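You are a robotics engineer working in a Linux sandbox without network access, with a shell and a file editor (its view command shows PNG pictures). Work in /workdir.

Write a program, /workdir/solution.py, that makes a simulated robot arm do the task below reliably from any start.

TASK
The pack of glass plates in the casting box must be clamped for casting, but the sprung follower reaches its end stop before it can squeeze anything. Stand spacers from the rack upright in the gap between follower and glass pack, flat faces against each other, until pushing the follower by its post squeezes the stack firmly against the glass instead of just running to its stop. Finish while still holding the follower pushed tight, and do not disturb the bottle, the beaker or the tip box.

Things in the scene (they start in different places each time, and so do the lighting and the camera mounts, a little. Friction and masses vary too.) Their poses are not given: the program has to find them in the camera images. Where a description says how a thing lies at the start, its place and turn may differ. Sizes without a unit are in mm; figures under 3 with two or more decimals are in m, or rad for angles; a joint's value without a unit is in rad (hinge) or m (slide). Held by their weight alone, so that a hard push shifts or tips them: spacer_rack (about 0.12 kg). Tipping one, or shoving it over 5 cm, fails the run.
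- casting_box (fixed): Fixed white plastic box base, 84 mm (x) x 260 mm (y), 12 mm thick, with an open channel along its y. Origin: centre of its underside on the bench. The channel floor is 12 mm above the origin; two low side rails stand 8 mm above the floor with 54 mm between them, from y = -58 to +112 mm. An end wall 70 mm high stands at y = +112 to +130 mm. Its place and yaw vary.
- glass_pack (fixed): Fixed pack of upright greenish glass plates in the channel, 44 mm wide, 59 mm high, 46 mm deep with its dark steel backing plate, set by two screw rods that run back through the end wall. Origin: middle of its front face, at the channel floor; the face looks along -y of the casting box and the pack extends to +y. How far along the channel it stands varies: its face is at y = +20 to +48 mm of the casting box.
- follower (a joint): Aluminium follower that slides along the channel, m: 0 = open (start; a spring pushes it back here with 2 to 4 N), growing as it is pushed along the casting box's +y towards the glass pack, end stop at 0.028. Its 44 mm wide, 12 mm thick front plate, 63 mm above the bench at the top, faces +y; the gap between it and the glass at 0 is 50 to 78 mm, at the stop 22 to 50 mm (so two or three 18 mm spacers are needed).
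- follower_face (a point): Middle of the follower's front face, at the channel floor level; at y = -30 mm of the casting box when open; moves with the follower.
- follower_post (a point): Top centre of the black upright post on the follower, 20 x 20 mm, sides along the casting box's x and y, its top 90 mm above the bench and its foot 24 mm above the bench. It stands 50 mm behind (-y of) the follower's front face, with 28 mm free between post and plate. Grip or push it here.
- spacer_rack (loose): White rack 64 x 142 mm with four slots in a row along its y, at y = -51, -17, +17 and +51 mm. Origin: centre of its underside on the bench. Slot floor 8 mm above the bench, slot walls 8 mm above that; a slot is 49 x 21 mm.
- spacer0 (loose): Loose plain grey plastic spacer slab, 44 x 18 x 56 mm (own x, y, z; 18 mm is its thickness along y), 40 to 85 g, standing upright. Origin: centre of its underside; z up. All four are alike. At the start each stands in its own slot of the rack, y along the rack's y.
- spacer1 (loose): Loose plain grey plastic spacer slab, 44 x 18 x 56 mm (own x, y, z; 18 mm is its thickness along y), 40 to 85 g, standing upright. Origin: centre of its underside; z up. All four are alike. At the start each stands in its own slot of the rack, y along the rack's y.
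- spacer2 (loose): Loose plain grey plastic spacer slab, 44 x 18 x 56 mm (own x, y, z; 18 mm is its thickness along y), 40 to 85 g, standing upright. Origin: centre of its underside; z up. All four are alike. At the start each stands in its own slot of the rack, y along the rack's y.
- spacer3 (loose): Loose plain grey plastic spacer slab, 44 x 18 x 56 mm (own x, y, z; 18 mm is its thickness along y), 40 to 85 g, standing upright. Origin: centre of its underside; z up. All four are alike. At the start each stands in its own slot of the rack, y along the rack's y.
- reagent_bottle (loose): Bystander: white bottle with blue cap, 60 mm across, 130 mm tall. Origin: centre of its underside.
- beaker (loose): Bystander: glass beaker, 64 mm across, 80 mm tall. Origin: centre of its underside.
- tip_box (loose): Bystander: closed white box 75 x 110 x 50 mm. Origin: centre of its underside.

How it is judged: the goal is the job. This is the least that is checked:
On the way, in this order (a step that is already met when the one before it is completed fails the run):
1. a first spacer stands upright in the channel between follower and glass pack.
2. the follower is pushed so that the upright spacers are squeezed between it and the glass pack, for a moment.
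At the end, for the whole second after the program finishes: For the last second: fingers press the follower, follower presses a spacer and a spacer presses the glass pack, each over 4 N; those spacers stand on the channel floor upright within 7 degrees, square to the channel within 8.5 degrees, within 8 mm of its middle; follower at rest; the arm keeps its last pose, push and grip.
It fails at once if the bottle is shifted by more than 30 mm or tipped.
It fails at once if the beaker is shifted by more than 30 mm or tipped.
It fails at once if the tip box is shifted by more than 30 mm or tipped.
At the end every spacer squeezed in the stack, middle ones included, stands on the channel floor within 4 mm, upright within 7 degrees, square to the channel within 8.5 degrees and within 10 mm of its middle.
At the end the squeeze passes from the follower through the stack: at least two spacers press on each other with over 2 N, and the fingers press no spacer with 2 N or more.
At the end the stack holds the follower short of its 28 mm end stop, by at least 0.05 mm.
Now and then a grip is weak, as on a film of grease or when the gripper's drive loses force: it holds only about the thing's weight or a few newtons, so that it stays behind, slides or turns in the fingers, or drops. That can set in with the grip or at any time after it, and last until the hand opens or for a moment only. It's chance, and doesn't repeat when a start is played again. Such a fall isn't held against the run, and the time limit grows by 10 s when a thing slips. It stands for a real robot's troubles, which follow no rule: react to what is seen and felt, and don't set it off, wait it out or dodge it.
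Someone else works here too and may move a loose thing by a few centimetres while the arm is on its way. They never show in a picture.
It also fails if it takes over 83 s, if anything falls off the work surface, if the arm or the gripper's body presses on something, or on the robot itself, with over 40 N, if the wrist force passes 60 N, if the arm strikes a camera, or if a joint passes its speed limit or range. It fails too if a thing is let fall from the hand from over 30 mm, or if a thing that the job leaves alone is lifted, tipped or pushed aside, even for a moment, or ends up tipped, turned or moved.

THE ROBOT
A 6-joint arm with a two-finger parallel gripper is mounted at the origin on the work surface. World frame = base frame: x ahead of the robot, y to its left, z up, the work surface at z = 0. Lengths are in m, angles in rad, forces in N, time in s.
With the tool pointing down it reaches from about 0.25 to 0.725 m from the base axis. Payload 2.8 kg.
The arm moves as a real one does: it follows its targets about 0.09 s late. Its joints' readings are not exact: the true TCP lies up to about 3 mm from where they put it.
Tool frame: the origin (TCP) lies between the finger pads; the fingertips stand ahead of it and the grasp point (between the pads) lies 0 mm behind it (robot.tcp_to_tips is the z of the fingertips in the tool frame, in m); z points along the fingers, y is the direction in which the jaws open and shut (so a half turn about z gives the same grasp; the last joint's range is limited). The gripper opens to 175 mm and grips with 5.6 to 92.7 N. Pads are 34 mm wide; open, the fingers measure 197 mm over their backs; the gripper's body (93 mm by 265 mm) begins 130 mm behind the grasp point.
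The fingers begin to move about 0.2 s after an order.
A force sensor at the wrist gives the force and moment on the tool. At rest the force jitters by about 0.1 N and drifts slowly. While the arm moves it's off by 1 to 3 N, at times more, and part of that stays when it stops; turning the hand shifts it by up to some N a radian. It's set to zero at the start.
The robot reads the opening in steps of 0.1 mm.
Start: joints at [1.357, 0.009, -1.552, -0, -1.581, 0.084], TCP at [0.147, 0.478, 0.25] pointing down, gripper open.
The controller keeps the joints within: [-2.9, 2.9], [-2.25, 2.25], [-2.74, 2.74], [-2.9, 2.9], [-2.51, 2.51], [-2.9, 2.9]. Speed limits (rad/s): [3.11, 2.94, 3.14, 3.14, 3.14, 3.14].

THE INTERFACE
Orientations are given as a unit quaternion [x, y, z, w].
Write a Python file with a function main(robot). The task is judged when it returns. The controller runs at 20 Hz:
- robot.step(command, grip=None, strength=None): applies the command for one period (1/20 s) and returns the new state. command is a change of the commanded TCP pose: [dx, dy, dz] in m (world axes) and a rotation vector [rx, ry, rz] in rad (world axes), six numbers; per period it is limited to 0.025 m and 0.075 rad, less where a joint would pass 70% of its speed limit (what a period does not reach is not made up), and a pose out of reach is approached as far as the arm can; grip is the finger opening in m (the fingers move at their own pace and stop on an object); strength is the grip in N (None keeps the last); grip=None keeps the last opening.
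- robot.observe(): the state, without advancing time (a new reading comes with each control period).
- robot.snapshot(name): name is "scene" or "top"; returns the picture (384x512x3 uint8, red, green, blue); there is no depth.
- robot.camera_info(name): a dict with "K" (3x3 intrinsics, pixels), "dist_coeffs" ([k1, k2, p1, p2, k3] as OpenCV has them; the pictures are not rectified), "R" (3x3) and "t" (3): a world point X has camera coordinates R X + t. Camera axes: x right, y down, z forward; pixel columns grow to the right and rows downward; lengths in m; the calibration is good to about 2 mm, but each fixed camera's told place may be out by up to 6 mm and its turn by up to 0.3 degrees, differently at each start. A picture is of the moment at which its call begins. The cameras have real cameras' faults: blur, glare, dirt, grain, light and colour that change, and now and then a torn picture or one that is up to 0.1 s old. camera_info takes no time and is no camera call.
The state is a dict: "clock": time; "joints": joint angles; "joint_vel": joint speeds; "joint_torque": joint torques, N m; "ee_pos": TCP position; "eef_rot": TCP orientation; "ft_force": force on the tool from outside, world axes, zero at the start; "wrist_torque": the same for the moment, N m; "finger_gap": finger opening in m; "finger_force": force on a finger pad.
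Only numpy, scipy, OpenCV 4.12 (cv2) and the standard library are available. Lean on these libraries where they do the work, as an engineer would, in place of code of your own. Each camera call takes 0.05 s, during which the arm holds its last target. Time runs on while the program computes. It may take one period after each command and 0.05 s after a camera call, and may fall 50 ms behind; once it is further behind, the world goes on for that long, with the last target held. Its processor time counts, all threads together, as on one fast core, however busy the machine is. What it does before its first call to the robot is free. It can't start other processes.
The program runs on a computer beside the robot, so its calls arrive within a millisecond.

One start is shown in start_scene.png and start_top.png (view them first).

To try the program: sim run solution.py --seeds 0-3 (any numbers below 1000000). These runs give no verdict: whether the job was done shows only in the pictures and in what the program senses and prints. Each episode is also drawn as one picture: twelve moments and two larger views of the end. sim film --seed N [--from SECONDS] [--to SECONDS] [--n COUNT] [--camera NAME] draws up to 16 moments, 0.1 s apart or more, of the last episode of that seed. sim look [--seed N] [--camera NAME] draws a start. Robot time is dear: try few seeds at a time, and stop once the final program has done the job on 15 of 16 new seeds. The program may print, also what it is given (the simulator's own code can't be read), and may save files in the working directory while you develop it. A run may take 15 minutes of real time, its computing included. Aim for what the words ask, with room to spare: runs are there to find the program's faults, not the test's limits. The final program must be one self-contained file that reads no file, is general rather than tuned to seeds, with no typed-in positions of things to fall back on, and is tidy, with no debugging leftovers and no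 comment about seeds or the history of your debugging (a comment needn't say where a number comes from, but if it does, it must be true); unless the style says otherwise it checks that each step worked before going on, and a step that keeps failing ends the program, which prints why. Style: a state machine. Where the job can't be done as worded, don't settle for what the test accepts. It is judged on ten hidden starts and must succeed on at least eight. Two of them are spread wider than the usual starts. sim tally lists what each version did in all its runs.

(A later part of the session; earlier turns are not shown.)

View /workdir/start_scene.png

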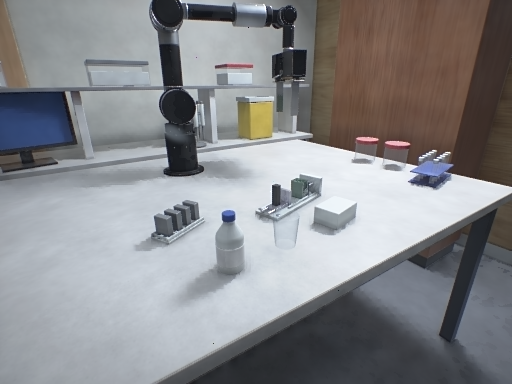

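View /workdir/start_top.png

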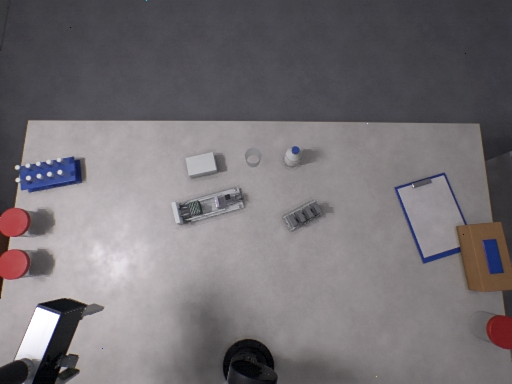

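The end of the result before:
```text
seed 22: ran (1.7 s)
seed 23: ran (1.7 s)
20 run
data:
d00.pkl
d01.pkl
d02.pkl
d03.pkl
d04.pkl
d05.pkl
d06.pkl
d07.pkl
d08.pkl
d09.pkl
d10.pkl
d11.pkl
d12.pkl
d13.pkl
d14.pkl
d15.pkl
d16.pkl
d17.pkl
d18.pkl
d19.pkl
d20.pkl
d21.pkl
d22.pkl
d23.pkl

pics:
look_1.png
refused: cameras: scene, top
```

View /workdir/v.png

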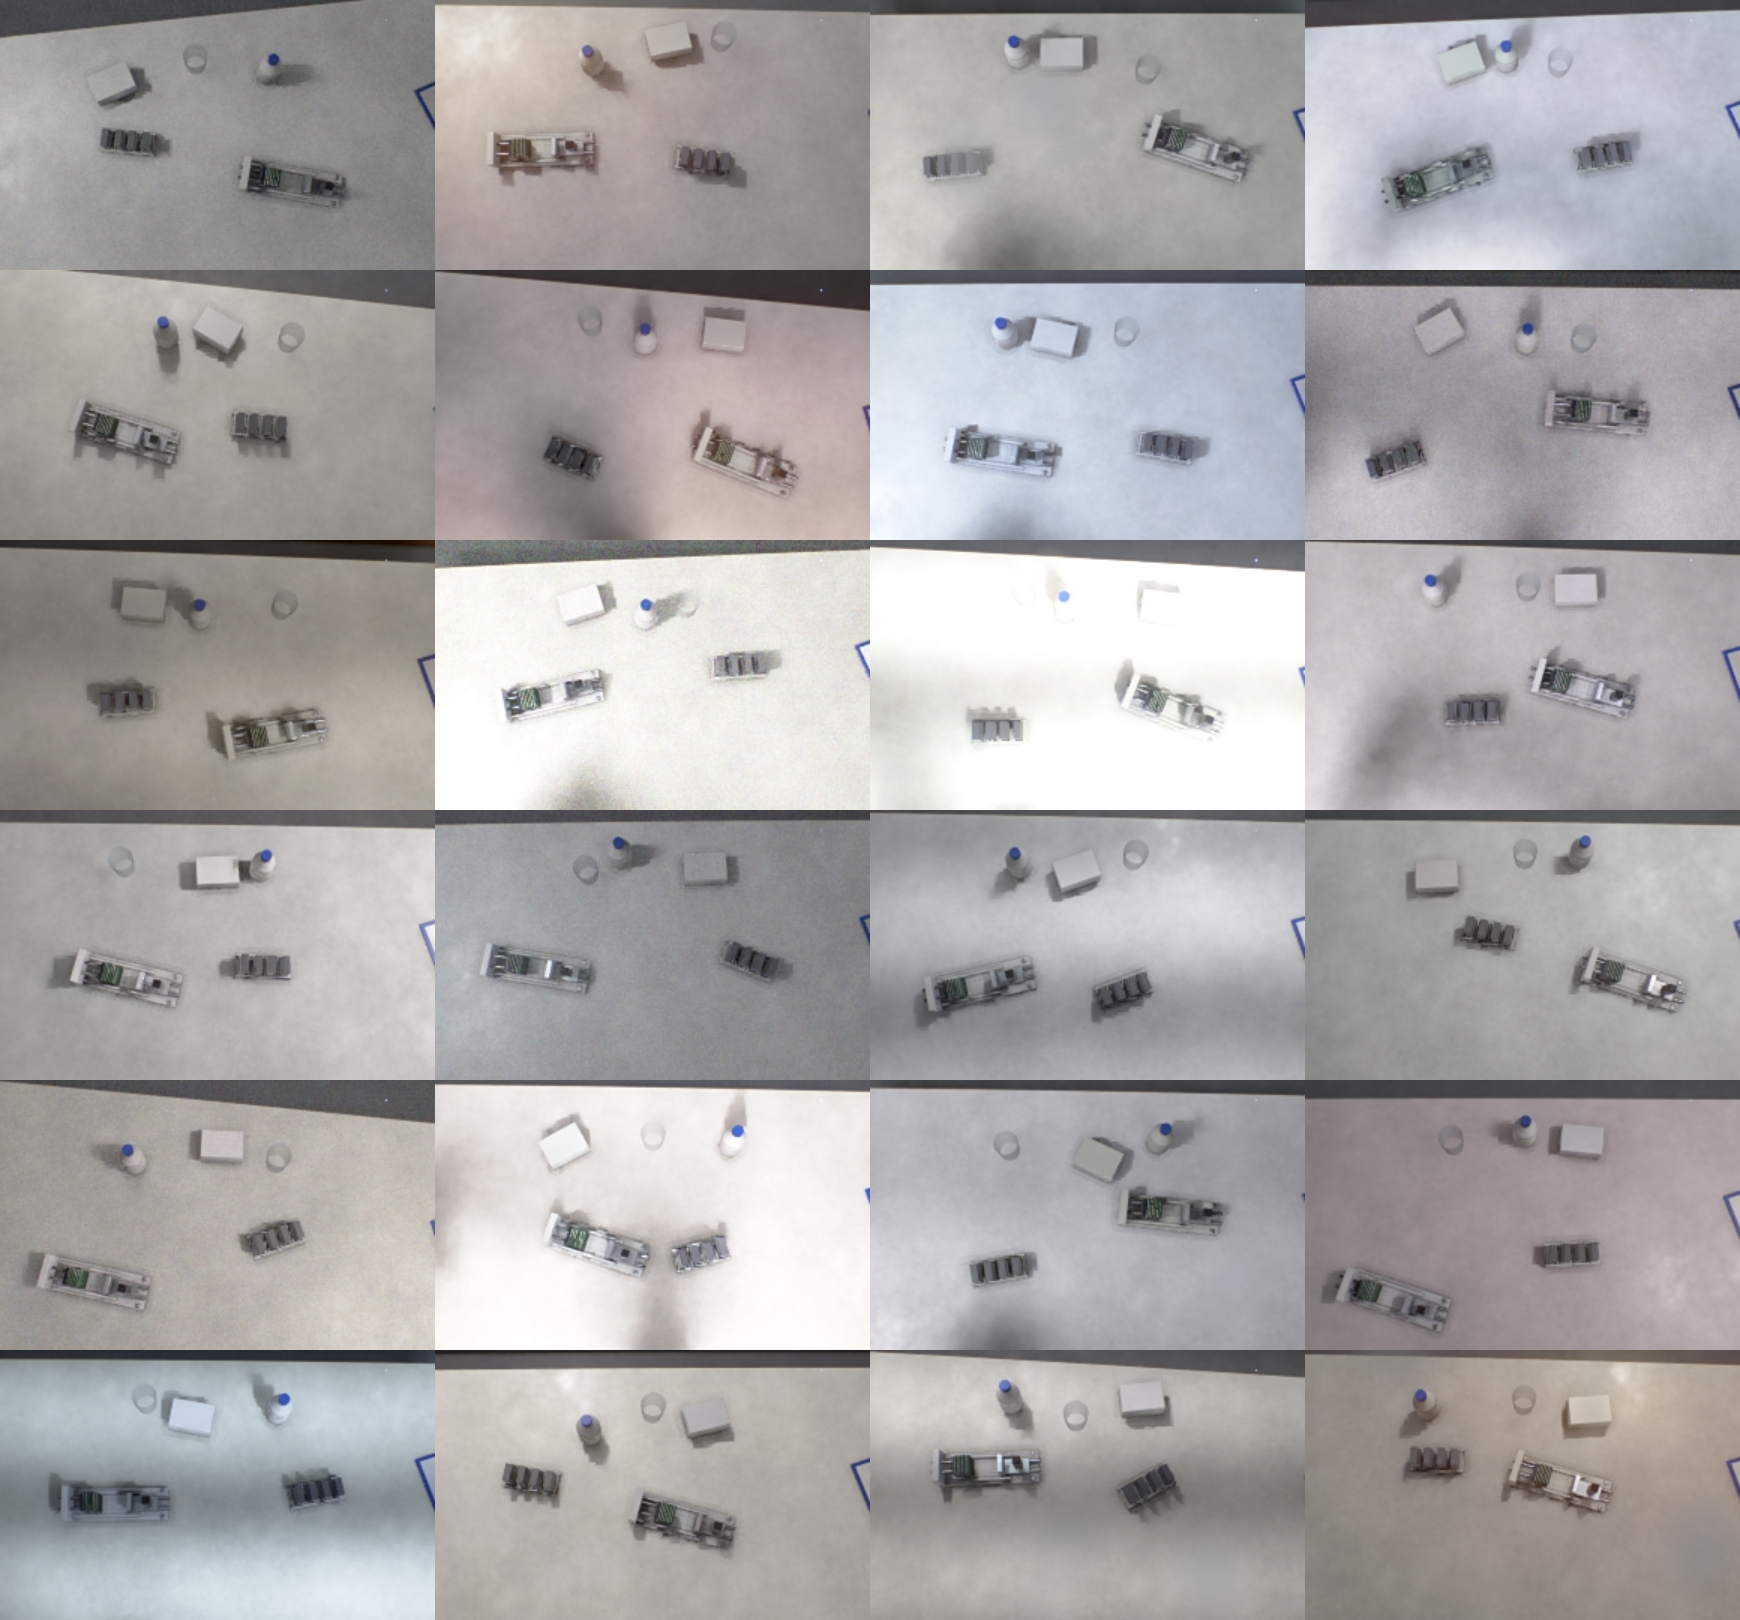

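```bash
cd /workdir; cat > exp1.py <<'E'
import numpy as np, pickle
from scipy.spatial.transform import Rotation as Ro
def main(robot):
    s=robot.observe(); P=s['ee_pos'].copy(); R=Ro.from_quat(s['eef_rot']); log=[]; ims=[]
    st={'P':P,'R':R}
    def step(p,r,**k):
        s=robot.step(np.r_[p-st['P'],(r*st['R'].inv()).as_rotvec()],**k); st['P']=p; st['R']=r
        log.append(np.r_[s['clock'],p,s['ee_pos'],s['ft_force'],s['finger_gap'],s['finger_force'],s['joints'],s['wrist_torque']]); return s
    def move(p,r,T,**k):
        p=np.array(p);p0=st['P'];r0=st['R'];rv=(r*r0.inv()).as_rotvec();n=int(T*20)
        for i in range(1,n+1):
            u=i/n;u=u*u*(3-2*u); step(p0+(p-p0)*u,Ro.from_rotvec(rv*u)*r0,**k)
    def hold(n,**k):
        for i in range(n): step(st['P'],st['R'],**k)
    def rot(a,t=0): return Ro.from_euler('z',a)*Ro.from_euler('x',t)*Ro.from_matrix([[0,1,0],[1,0,0],[0,0,-1]])
    move([0.45,0.0,0.25],rot(0),2.5,grip=0.06); hold(10)
    ims.append((robot.snapshot('top'),robot.snapshot('scene'),robot.observe()))
    move([0.64,-0.25,0.30],rot(-0.2),2.0); hold(10)
    ims.append((robot.snapshot('top'),robot.snapshot('scene'),robot.observe()))
    move([0.64,-0.25,0.30],rot(-0.2-np.pi/2),2.0); hold(10)
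    ims.append((robot.snapshot('top'),robot.snapshot('scene'),robot.observe()))
    move([0.33,0.0,0.1],rot(0,0.5),2.5,grip=0.0); hold(10)
    ims.append((robot.snapshot('top'),robot.snapshot('scene'),robot.observe()))
    for t in (0.5,0.25,-0.5,0):
        move([0.33,0,0.03],rot(0,t),1.2); hold(8); f0=robot.observe()['ft_force']
        for i in range(100):
            s=step(st['P']+[0,0,-0.0004],st['R'])
            if s['ft_force'][2]-f0[2]>4: break
        hold(8); s=robot.observe(); print(t,st['P'],s['ee_pos'],s['ft_force']-f0)
        move([0.33,0,0.04],rot(0,t),0.5)
    move([0.33,0,0.2],rot(0),1.0,grip=0.044)
    move([0.62,-0.25,0.2],rot(-0.9),2.0);hold(5)
    pickle.dump((np.array(log),ims,robot.camera_info('scene')),open('exp1.pkl','wb'))
E
sim run exp1.py --seeds 1; python3 -c "
import pickle,cv2,numpy as np
L,ims,ci=pickle.load(open('exp1.pkl','rb'))
np.set_printoptions(precision=4,suppress=True,linewidth=200)
print(L[:65:2,:12]); print(L[280:360,:11])
cv2.imwrite('v.png',np.vstack([np.hstack([cv2.resize(i[k],None,fx=1.7,fy=1.7,interpolation=cv2.INTER_CUBIC) for k in (0,1)]) for i in ims[:3]])[:,:,::-1])"; ls pics
```

View /workdir/v.png

```text
seed 1: ran (34.55 s)
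  peaks (forces smoothed over 0.04 s; joint_speed as a share of its limit): {'wrist_N': 22.27, 'joint_speed': 0.45}
  printed:
    0.5 [0.33   0.     0.0144] [3.30077869e-01 1.43457398e-04 1.54395942e-02] [-1.06512679 -4.13180827 16.36347163]
    0.25 [0.33   0.     0.0116] [3.30075570e-01 8.30135989e-05 1.26768586e-02] [-2.59151537 -1.89184085 18.71230387]
    -0.5 [0.33   0.     0.0164] [ 3.30105120e-01 -5.12121563e-05  1.73165318e-02] [-2.69009346  6.10192326 14.32157041]
    0 [0.33   0.     0.0088] [3.30031454e-01 1.36635063e-04 9.75995156e-03] [-2.61999775  2.37679585 22.08691073]
seed 1 drawn, picture: /workdir/pics/film_25_1.png
1 run
[[ 0.05    0.147   0.4774  0.2492  0.1466  0.4779  0.2493 -0.0054  0.0137  0.0251  0.1749  0.    ]
 [ 0.15    0.1498  0.473   0.2492  0.1471  0.4777  0.2501 -0.7935  1.4003  0.4157  0.1749  0.    ]
 [ 0.25    0.1552  0.4645  0.2493  0.1502  0.4728  0.2504 -0.308   1.3183 -0.4018  0.1695  0.    ]
 [ 0.35    0.1628  0.4524  0.2493  0.1563  0.4629  0.25   -0.4424  0.8732  0.0247  0.1475  0.    ]
 [ 0.45    0.1726  0.437   0.2493  0.1648  0.4499  0.2499 -0.5205  0.7866  0.1347  0.1226  0.    ]
 [ 0.55    0.1842  0.4187  0.2493  0.1753  0.4344  0.2501  0.0472  1.7698  0.4696  0.0973  0.    ]
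 [ 0.65    0.1975  0.3978  0.2494  0.1874  0.4156  0.2502 -0.1299  0.903  -0.6766  0.0721  0.    ]
 [ 0.75    0.2122  0.3747  0.2494  0.201   0.3942  0.2503  0.0708  1.0771 -1.4142  0.0614  0.    ]
 [ 0.85    0.228   0.3498  0.2494  0.2159  0.3707  0.2505 -0.6061  0.214  -0.2985  0.0602  0.    ]
 [ 0.95    0.2448  0.3233  0.2495  0.232   0.3455  0.2506  0.0082  0.6307 -0.0152  0.0601  0.    ]
 [ 1.05    0.2622  0.2958  0.2495  0.249   0.3188  0.2507 -0.7785  0.1928  0.6604  0.06    0.    ]
 [ 1.15    0.2802  0.2676  0.2496  0.2667  0.2912  0.2509 -0.868  -0.1165 -1.2278  0.06    0.    ]
 [ 1.25    0.2983  0.239   0.2496  0.2848  0.2628  0.251   0.0695  0.3071  0.2349  0.06    0.    ]
 [ 1.35    0.3165  0.2103  0.2497  0.303   0.2341  0.2511 -0.0565  0.2491  0.3042  0.06    0.    ]
 [ 1.45    0.3344  0.1821  0.2497  0.3213  0.2055  0.2512  1.1563  0.8825 -0.3813  0.06    0.    ]
 [ 1.55    0.3519  0.1546  0.2498  0.3382  0.1765  0.2509 -0.0307  0.5347  0.0314  0.06    0.    ]
 [ 1.65    0.3686  0.1282  0.2498  0.3541  0.1483  0.2508 -0.2955  0.9944 -0.3666  0.06    0.    ]
 [ 1.75    0.3845  0.1032  0.2498  0.3699  0.1219  0.251  -0.1204  0.2018 -0.5144  0.06    0.    ]
 [ 1.85    0.3991  0.0801  0.2499  0.3854  0.0973  0.251   0.7827  0.2916  1.478   0.06    0.    ]
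 [ 1.95    0.4124  0.0592  0.2499  0.3997  0.0747  0.251   1.1739  0.3393 -0.4512  0.06    0.    ]
 [ 2.05    0.4241  0.0409  0.2499  0.4126  0.0543  0.251   0.4623 -0.1661  0.0383  0.06    0.    ]
 [ 2.15    0.4338  0.0255  0.25    0.4238  0.0365  0.2509  0.6566  0.6289 -0.3504  0.06    0.    ]
 [ 2.25    0.4415  0.0134  0.25    0.433   0.0218  0.2509  1.3988  0.146  -0.3654  0.06    0.    ]
 [ 2.35    0.4469  0.005   0.25    0.4402  0.0104  0.2509  0.7897 -0.1889  0.0846  0.06    0.    ]
 [ 2.45    0.4496  0.0006  0.25    0.4456  0.003   0.2508  0.6204 -0.8197  0.0037  0.06    0.    ]
 [ 2.55    0.45    0.      0.25    0.4485 -0.0001  0.2506  0.5711 -0.2604 -0.1743  0.06    0.    ]
 [ 2.65    0.45    0.      0.25    0.4492 -0.0003  0.2505  0.1623  0.6131 -0.0422  0.06    0.    ]
 [ 2.75    0.45    0.      0.25    0.4495 -0.0003  0.2506  0.1156  0.3697 -0.0906  0.06    0.    ]
 [ 2.85    0.45    0.      0.25    0.4497 -0.0003  0.2506  0.1243  0.4562 -0.0668  0.06    0.    ]
 [ 2.95    0.45    0.      0.25    0.4498 -0.0003  0.2505 -0.1238  0.4109 -0.2009  0.06    0.    ]
 [ 3.15    0.4504 -0.0005  0.2501  0.45   -0.0002  0.2503 -0.1004  0.478  -0.0645  0.06    0.    ]
 [ 3.25    0.453  -0.004   0.2508  0.451  -0.0007  0.2507 -0.1115  1.3063 -0.5533  0.06    0.    ]
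 [ 3.35    0.4582 -0.0107  0.2521  0.4547 -0.0045  0.2518 -0.9008  0.6901 -0.3003  0.06    0.    ]]
[[14.45    0.33    0.      0.0184  0.33    0.0001  0.0193 -0.2787  0.3289 -0.2588  0.0004]
 [14.5     0.33    0.      0.018   0.3301  0.      0.0189 -0.1356  0.413  -0.4285  0.0004]
 [14.55    0.33    0.      0.0176  0.3301  0.      0.0185  0.0048  0.3305 -0.2656  0.0004]
 [14.6     0.33    0.      0.0172  0.3301  0.      0.0181  0.3075  0.4075 -0.2753  0.0004]
 [14.65    0.33    0.      0.0168  0.33    0.0001  0.0177  0.1797  0.1829 -0.0241  0.0004]
 [14.7     0.33    0.      0.0164  0.3301  0.0001  0.0173  0.3891  0.2751 -0.0759  0.0004]
 [14.75    0.33    0.      0.016   0.33    0.0001  0.0169  0.3574  0.1007 -0.1561  0.0004]
 [14.8     0.33    0.      0.0156  0.3301  0.0001  0.0165  0.2442  0.1862 -0.132   0.0004]
 [14.85    0.33    0.      0.0152  0.3301  0.      0.0161  0.1635  0.3777  0.1102  0.0004]
 [14.9     0.33    0.      0.0148  0.33    0.0001  0.0157 -0.0592 -0.2686  3.2101  0.0004]
 [14.95    0.33    0.      0.0144  0.3301  0.0001  0.0156 -0.5669 -2.2759 10.006   0.0004]
 [15.      0.33    0.      0.0144  0.3301  0.0001  0.0155 -0.6044 -3.9265 15.3453  0.0004]
 [15.05    0.33    0.      0.0144  0.33    0.0002  0.0154 -0.9184 -4.0643 16.7337  0.0004]
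 [15.1     0.33    0.      0.0144  0.3301  0.0002  0.0155 -0.9759 -4.1245 16.6367  0.0004]
 [15.15    0.33    0.      0.0144  0.3301  0.0001  0.0155 -1.1112 -3.9481 16.382   0.0004]
 [15.2     0.33    0.      0.0144  0.3301  0.0001  0.0155 -1.041  -3.9209 16.4203  0.0004]
 [15.25    0.33    0.      0.0144  0.3301  0.0001  0.0155 -1.088  -3.8408 16.4019  0.0004]
 [15.3     0.33    0.      0.0144  0.3301  0.0001  0.0154 -1.2077 -3.8736 16.4079  0.0004]
 [15.35    0.33    0.      0.0144  0.3301  0.0001  0.0154 -1.0565 -3.8536 16.4995  0.0004]
 [15.4     0.33    0.      0.0151  0.33    0.0002  0.0154 -1.0122 -3.8456 16.4303  0.0004]
 [15.45    0.33    0.      0.0171  0.3301  0.0001  0.0155 -1.0637 -3.9924 16.4398  0.0004]
 [15.5     0.33    0.      0.0199  0.3301  0.0001  0.0156 -0.7134 -2.7424  8.3188  0.0004]
 [15.55    0.33    0.      0.0234  0.33    0.0003  0.0166  0.4045 -0.4812 -1.0569  0.0004]
 [15.6     0.33    0.      0.0272  0.329   0.0011  0.0189 -0.4363 -0.0135 -1.4013  0.0004]
 [15.65    0.33    0.      0.031   0.3286  0.0017  0.0226 -0.4623  0.75   -1.0577  0.0004]
 [15.7     0.33    0.      0.0345  0.3288  0.0015  0.0268 -0.4735 -0.2649 -0.6926  0.0004]
 [15.75    0.33    0.      0.0373  0.3295  0.0009  0.0312  0.059   0.6878 -0.3639  0.0004]
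 [15.8     0.33    0.      0.0393  0.3301  0.0005  0.035   0.3469  0.0149  0.1148  0.0004]
 [15.85    0.33    0.      0.04    0.3305  0.0002  0.0379  0.0346  0.0507  0.956   0.0004]
 [15.9     0.33    0.      0.0399  0.3308 -0.0002  0.0397  0.1717  0.1929  0.2718  0.0004]
 [15.95    0.33    0.      0.0398  0.3307 -0.0005  0.0402 -0.3305  0.1178 -0.1172  0.0004]
 [16.      0.33    0.      0.0396  0.3306 -0.001   0.0404 -0.2931 -0.5192 -0.5771  0.0004]
 [16.05    0.33    0.      0.0393  0.3304 -0.0011  0.0407  0.1754 -0.5626 -0.0021  0.0004]
 [16.1     0.33    0.      0.0389  0.3302 -0.0009  0.0407 -0.0717 -0.5366  0.1694  0.0004]
 [16.15    0.33    0.      0.0384  0.3301 -0.0008  0.0402  0.1973 -0.2925 -0.36    0.0004]
 [16.2     0.33    0.      0.0379  0.33   -0.0006  0.0395 -0.2632  0.0205 -0.0939  0.0004]
 [16.25    0.33    0.      0.0374  0.33   -0.0004  0.0389 -0.0568  0.2288 -0.406   0.0004]
 [16.3     0.33    0.      0.0368  0.3299 -0.0002  0.0384  0.1677  0.4383 -0.1822  0.0004]
 [16.35    0.33    0.      0.0362  0.3299 -0.      0.0378 -0.0512 -0.2334 -0.2168  0.0004]
 [16.4     0.33    0.      0.0356  0.3299  0.0001  0.0373  0.0729  0.0396 -0.0615  0.0004]
 [16.45    0.33    0.      0.035   0.3299  0.0001  0.0367  0.3427  0.2907 -0.1076  0.0004]
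 [16.5     0.33    0.      0.0344  0.33    0.0002  0.0362  0.0428  0.0569 -0.1917  0.0004]
 [16.55    0.33    0.      0.0338  0.33    0.0002  0.0356  0.0263  0.1635 -0.1089  0.0004]
 [16.6     0.33    0.      0.0332  0.33    0.0003  0.035   0.0856  0.2794 -0.0345  0.0004]
 [16.65    0.33    0.      0.0326  0.3301  0.0003  0.0345  0.0613  0.2339  0.0797  0.0004]
 [16.7     0.33    0.      0.0321  0.3301  0.0004  0.0339  0.0324  0.1532 -0.0089  0.0004]
 [16.75    0.33    0.      0.0316  0.3301  0.0005  0.0334 -0.0726  0.3981  0.152   0.0004]
 [16.8     0.33    0.      0.0311  0.3301  0.0005  0.0329  0.0845  0.1895  0.064   0.0004]
 [16.85    0.33    0.      0.0307  0.3301  0.0006  0.0325  0.3301  0.5688 -0.1497  0.0004]
 [16.9     0.33    0.      0.0304  0.3301  0.0007  0.0321  0.3804  0.333  -0.086   0.0004]
 [16.95    0.33    0.      0.0302  0.3302  0.0007  0.0317 -0.049   0.3456  0.2508  0.0004]
 [17.      0.33    0.      0.0301  0.3302  0.0007  0.0313  0.0446  0.3961  0.1909  0.0004]
 [17.05    0.33    0.      0.03    0.3302  0.0007  0.031   0.2252  0.4356  0.1515  0.0004]
 [17.1     0.33    0.      0.03    0.3301  0.0006  0.0307  0.1206  0.5678 -0.0023  0.0004]
 [17.15    0.33    0.      0.03    0.3301  0.0005  0.0306  0.2472  0.6179 -0.1027  0.0004]
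 [17.2     0.33    0.      0.03    0.3301  0.0003  0.0305  0.1471  0.3469 -0.083   0.0004]
 [17.25    0.33    0.      0.03    0.3301  0.0002  0.0305  0.1554  0.4074 -0.0269  0.0004]
 [17.3     0.33    0.      0.03    0.3302  0.0002  0.0305  0.0222  0.4575  0.0531  0.0004]
 [17.35    0.33    0.      0.03    0.3302  0.0002  0.0305  0.1633  0.3786 -0.0812  0.0004]
 [17.4     0.33    0.      0.03    0.3302  0.0002  0.0305  0.169   0.3459  0.074   0.0004]
 [17.45    0.33    0.      0.03    0.3302  0.0002  0.0305  0.1314  0.4572  0.1343  0.0004]
 [17.5     0.33    0.      0.0296  0.3303  0.0002  0.0305  0.2824  0.3571  0.1477  0.0004]
 [17.55    0.33    0.      0.0292  0.3303  0.0001  0.0304  0.1463  0.4136 -0.0241  0.0004]
 [17.6     0.33    0.      0.0288  0.3304  0.0001  0.0302  0.1844  0.3763  0.1356  0.0004]
 [17.65    0.33    0.      0.0284  0.3305  0.      0.0299 -0.0197  0.2149 -0.0657  0.0004]
 [17.7     0.33    0.      0.028   0.3306 -0.      0.0297  0.2211  0.5795 -0.1298  0.0004]
 [17.75    0.33    0.      0.0276  0.3306 -0.0001  0.0292  0.199   0.5082  0.1643  0.0004]
 [17.8     0.33    0.      0.0272  0.3305 -0.0001  0.0287  0.0319  0.5219  0.1944  0.0004]
 [17.85    0.33    0.      0.0268  0.3304 -0.0001  0.0282  0.4501  0.5201  0.1842  0.0004]
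 [17.9     0.33    0.      0.0264  0.3303 -0.0001  0.0276  0.3409  0.454   0.0177  0.0004]
 [17.95    0.33    0.      0.026   0.3302 -0.0001  0.0271  0.0659  0.34   -0.0829  0.0004]
 [18.      0.33    0.      0.0256  0.3301 -0.0001  0.0266  0.0111  0.2745  0.0873  0.0004]
 [18.05    0.33    0.      0.0252  0.33   -0.0002  0.0262  0.1497  0.3345 -0.0066  0.0004]
 [18.1     0.33    0.      0.0248  0.33   -0.0002  0.0257  0.3343  0.1997  0.0027  0.0004]
 [18.15    0.33    0.      0.0244  0.33   -0.0002  0.0253  0.2895  0.0731  0.0406  0.0004]
 [18.2     0.33    0.      0.024   0.3299 -0.0003  0.0249  0.3781 -0.0539  0.2283  0.0004]
 [18.25    0.33    0.      0.0236  0.3299 -0.0003  0.0245  0.3786 -0.0906  0.2331  0.0004]
 [18.3     0.33    0.      0.0232  0.3299 -0.0003  0.024   0.3897  0.0517  0.0364  0.0004]
 [18.35    0.33    0.      0.0228  0.3299 -0.0004  0.0236  0.2735  0.0385  0.1956  0.0004]
 [18.4     0.33    0.      0.0224  0.33   -0.0003  0.0233  0.3308 -0.0448  0.1055  0.0004]]
film_25_1.png
look_1.png
```

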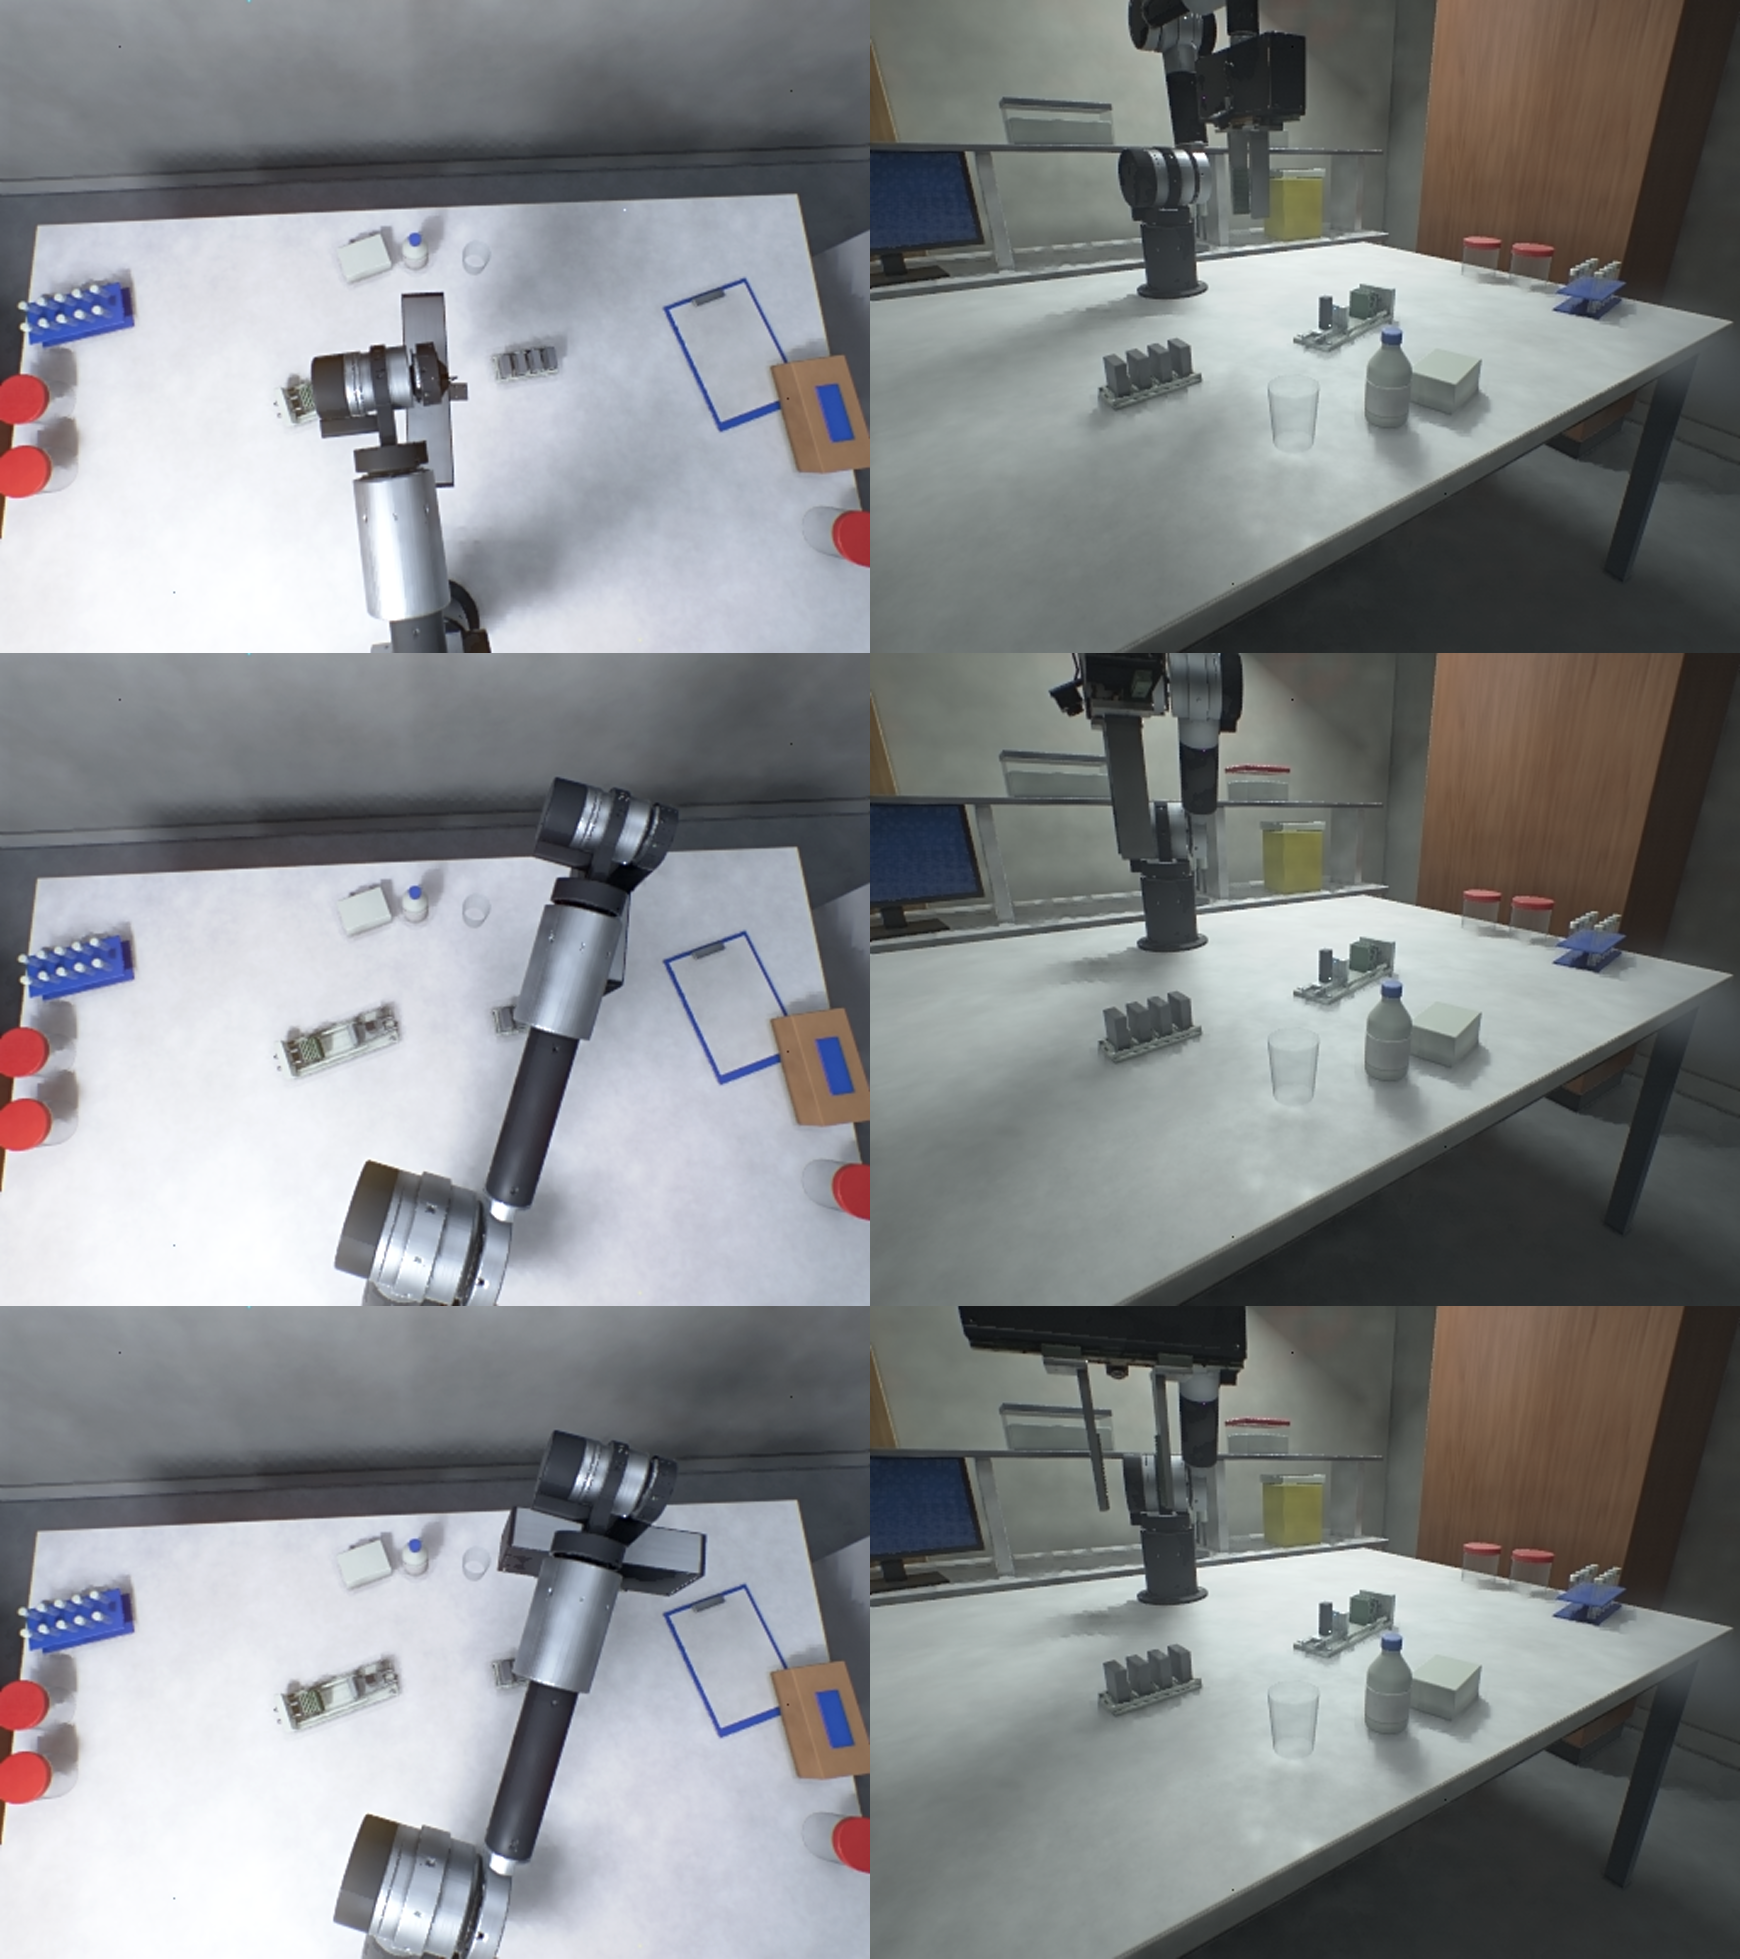

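View /workdir/pics/film_25_1.png

```bash
cd /workdir; python3 -c "
import pickle,cv2,numpy as np
ims=[]
for k in range(24):
    d=pickle.load(open('data/d%02d.pkl'%k,'rb')); ims.append(cv2.resize(d['scene'][0][140:300,60:390],None,fx=1.4,fy=1.4))
cv2.imwrite('v.png',np.vstack([np.hstack(ims[i:i+4]) for i in range(0,24,4)])[:,:,::-1])"
```

View /workdir/v.png

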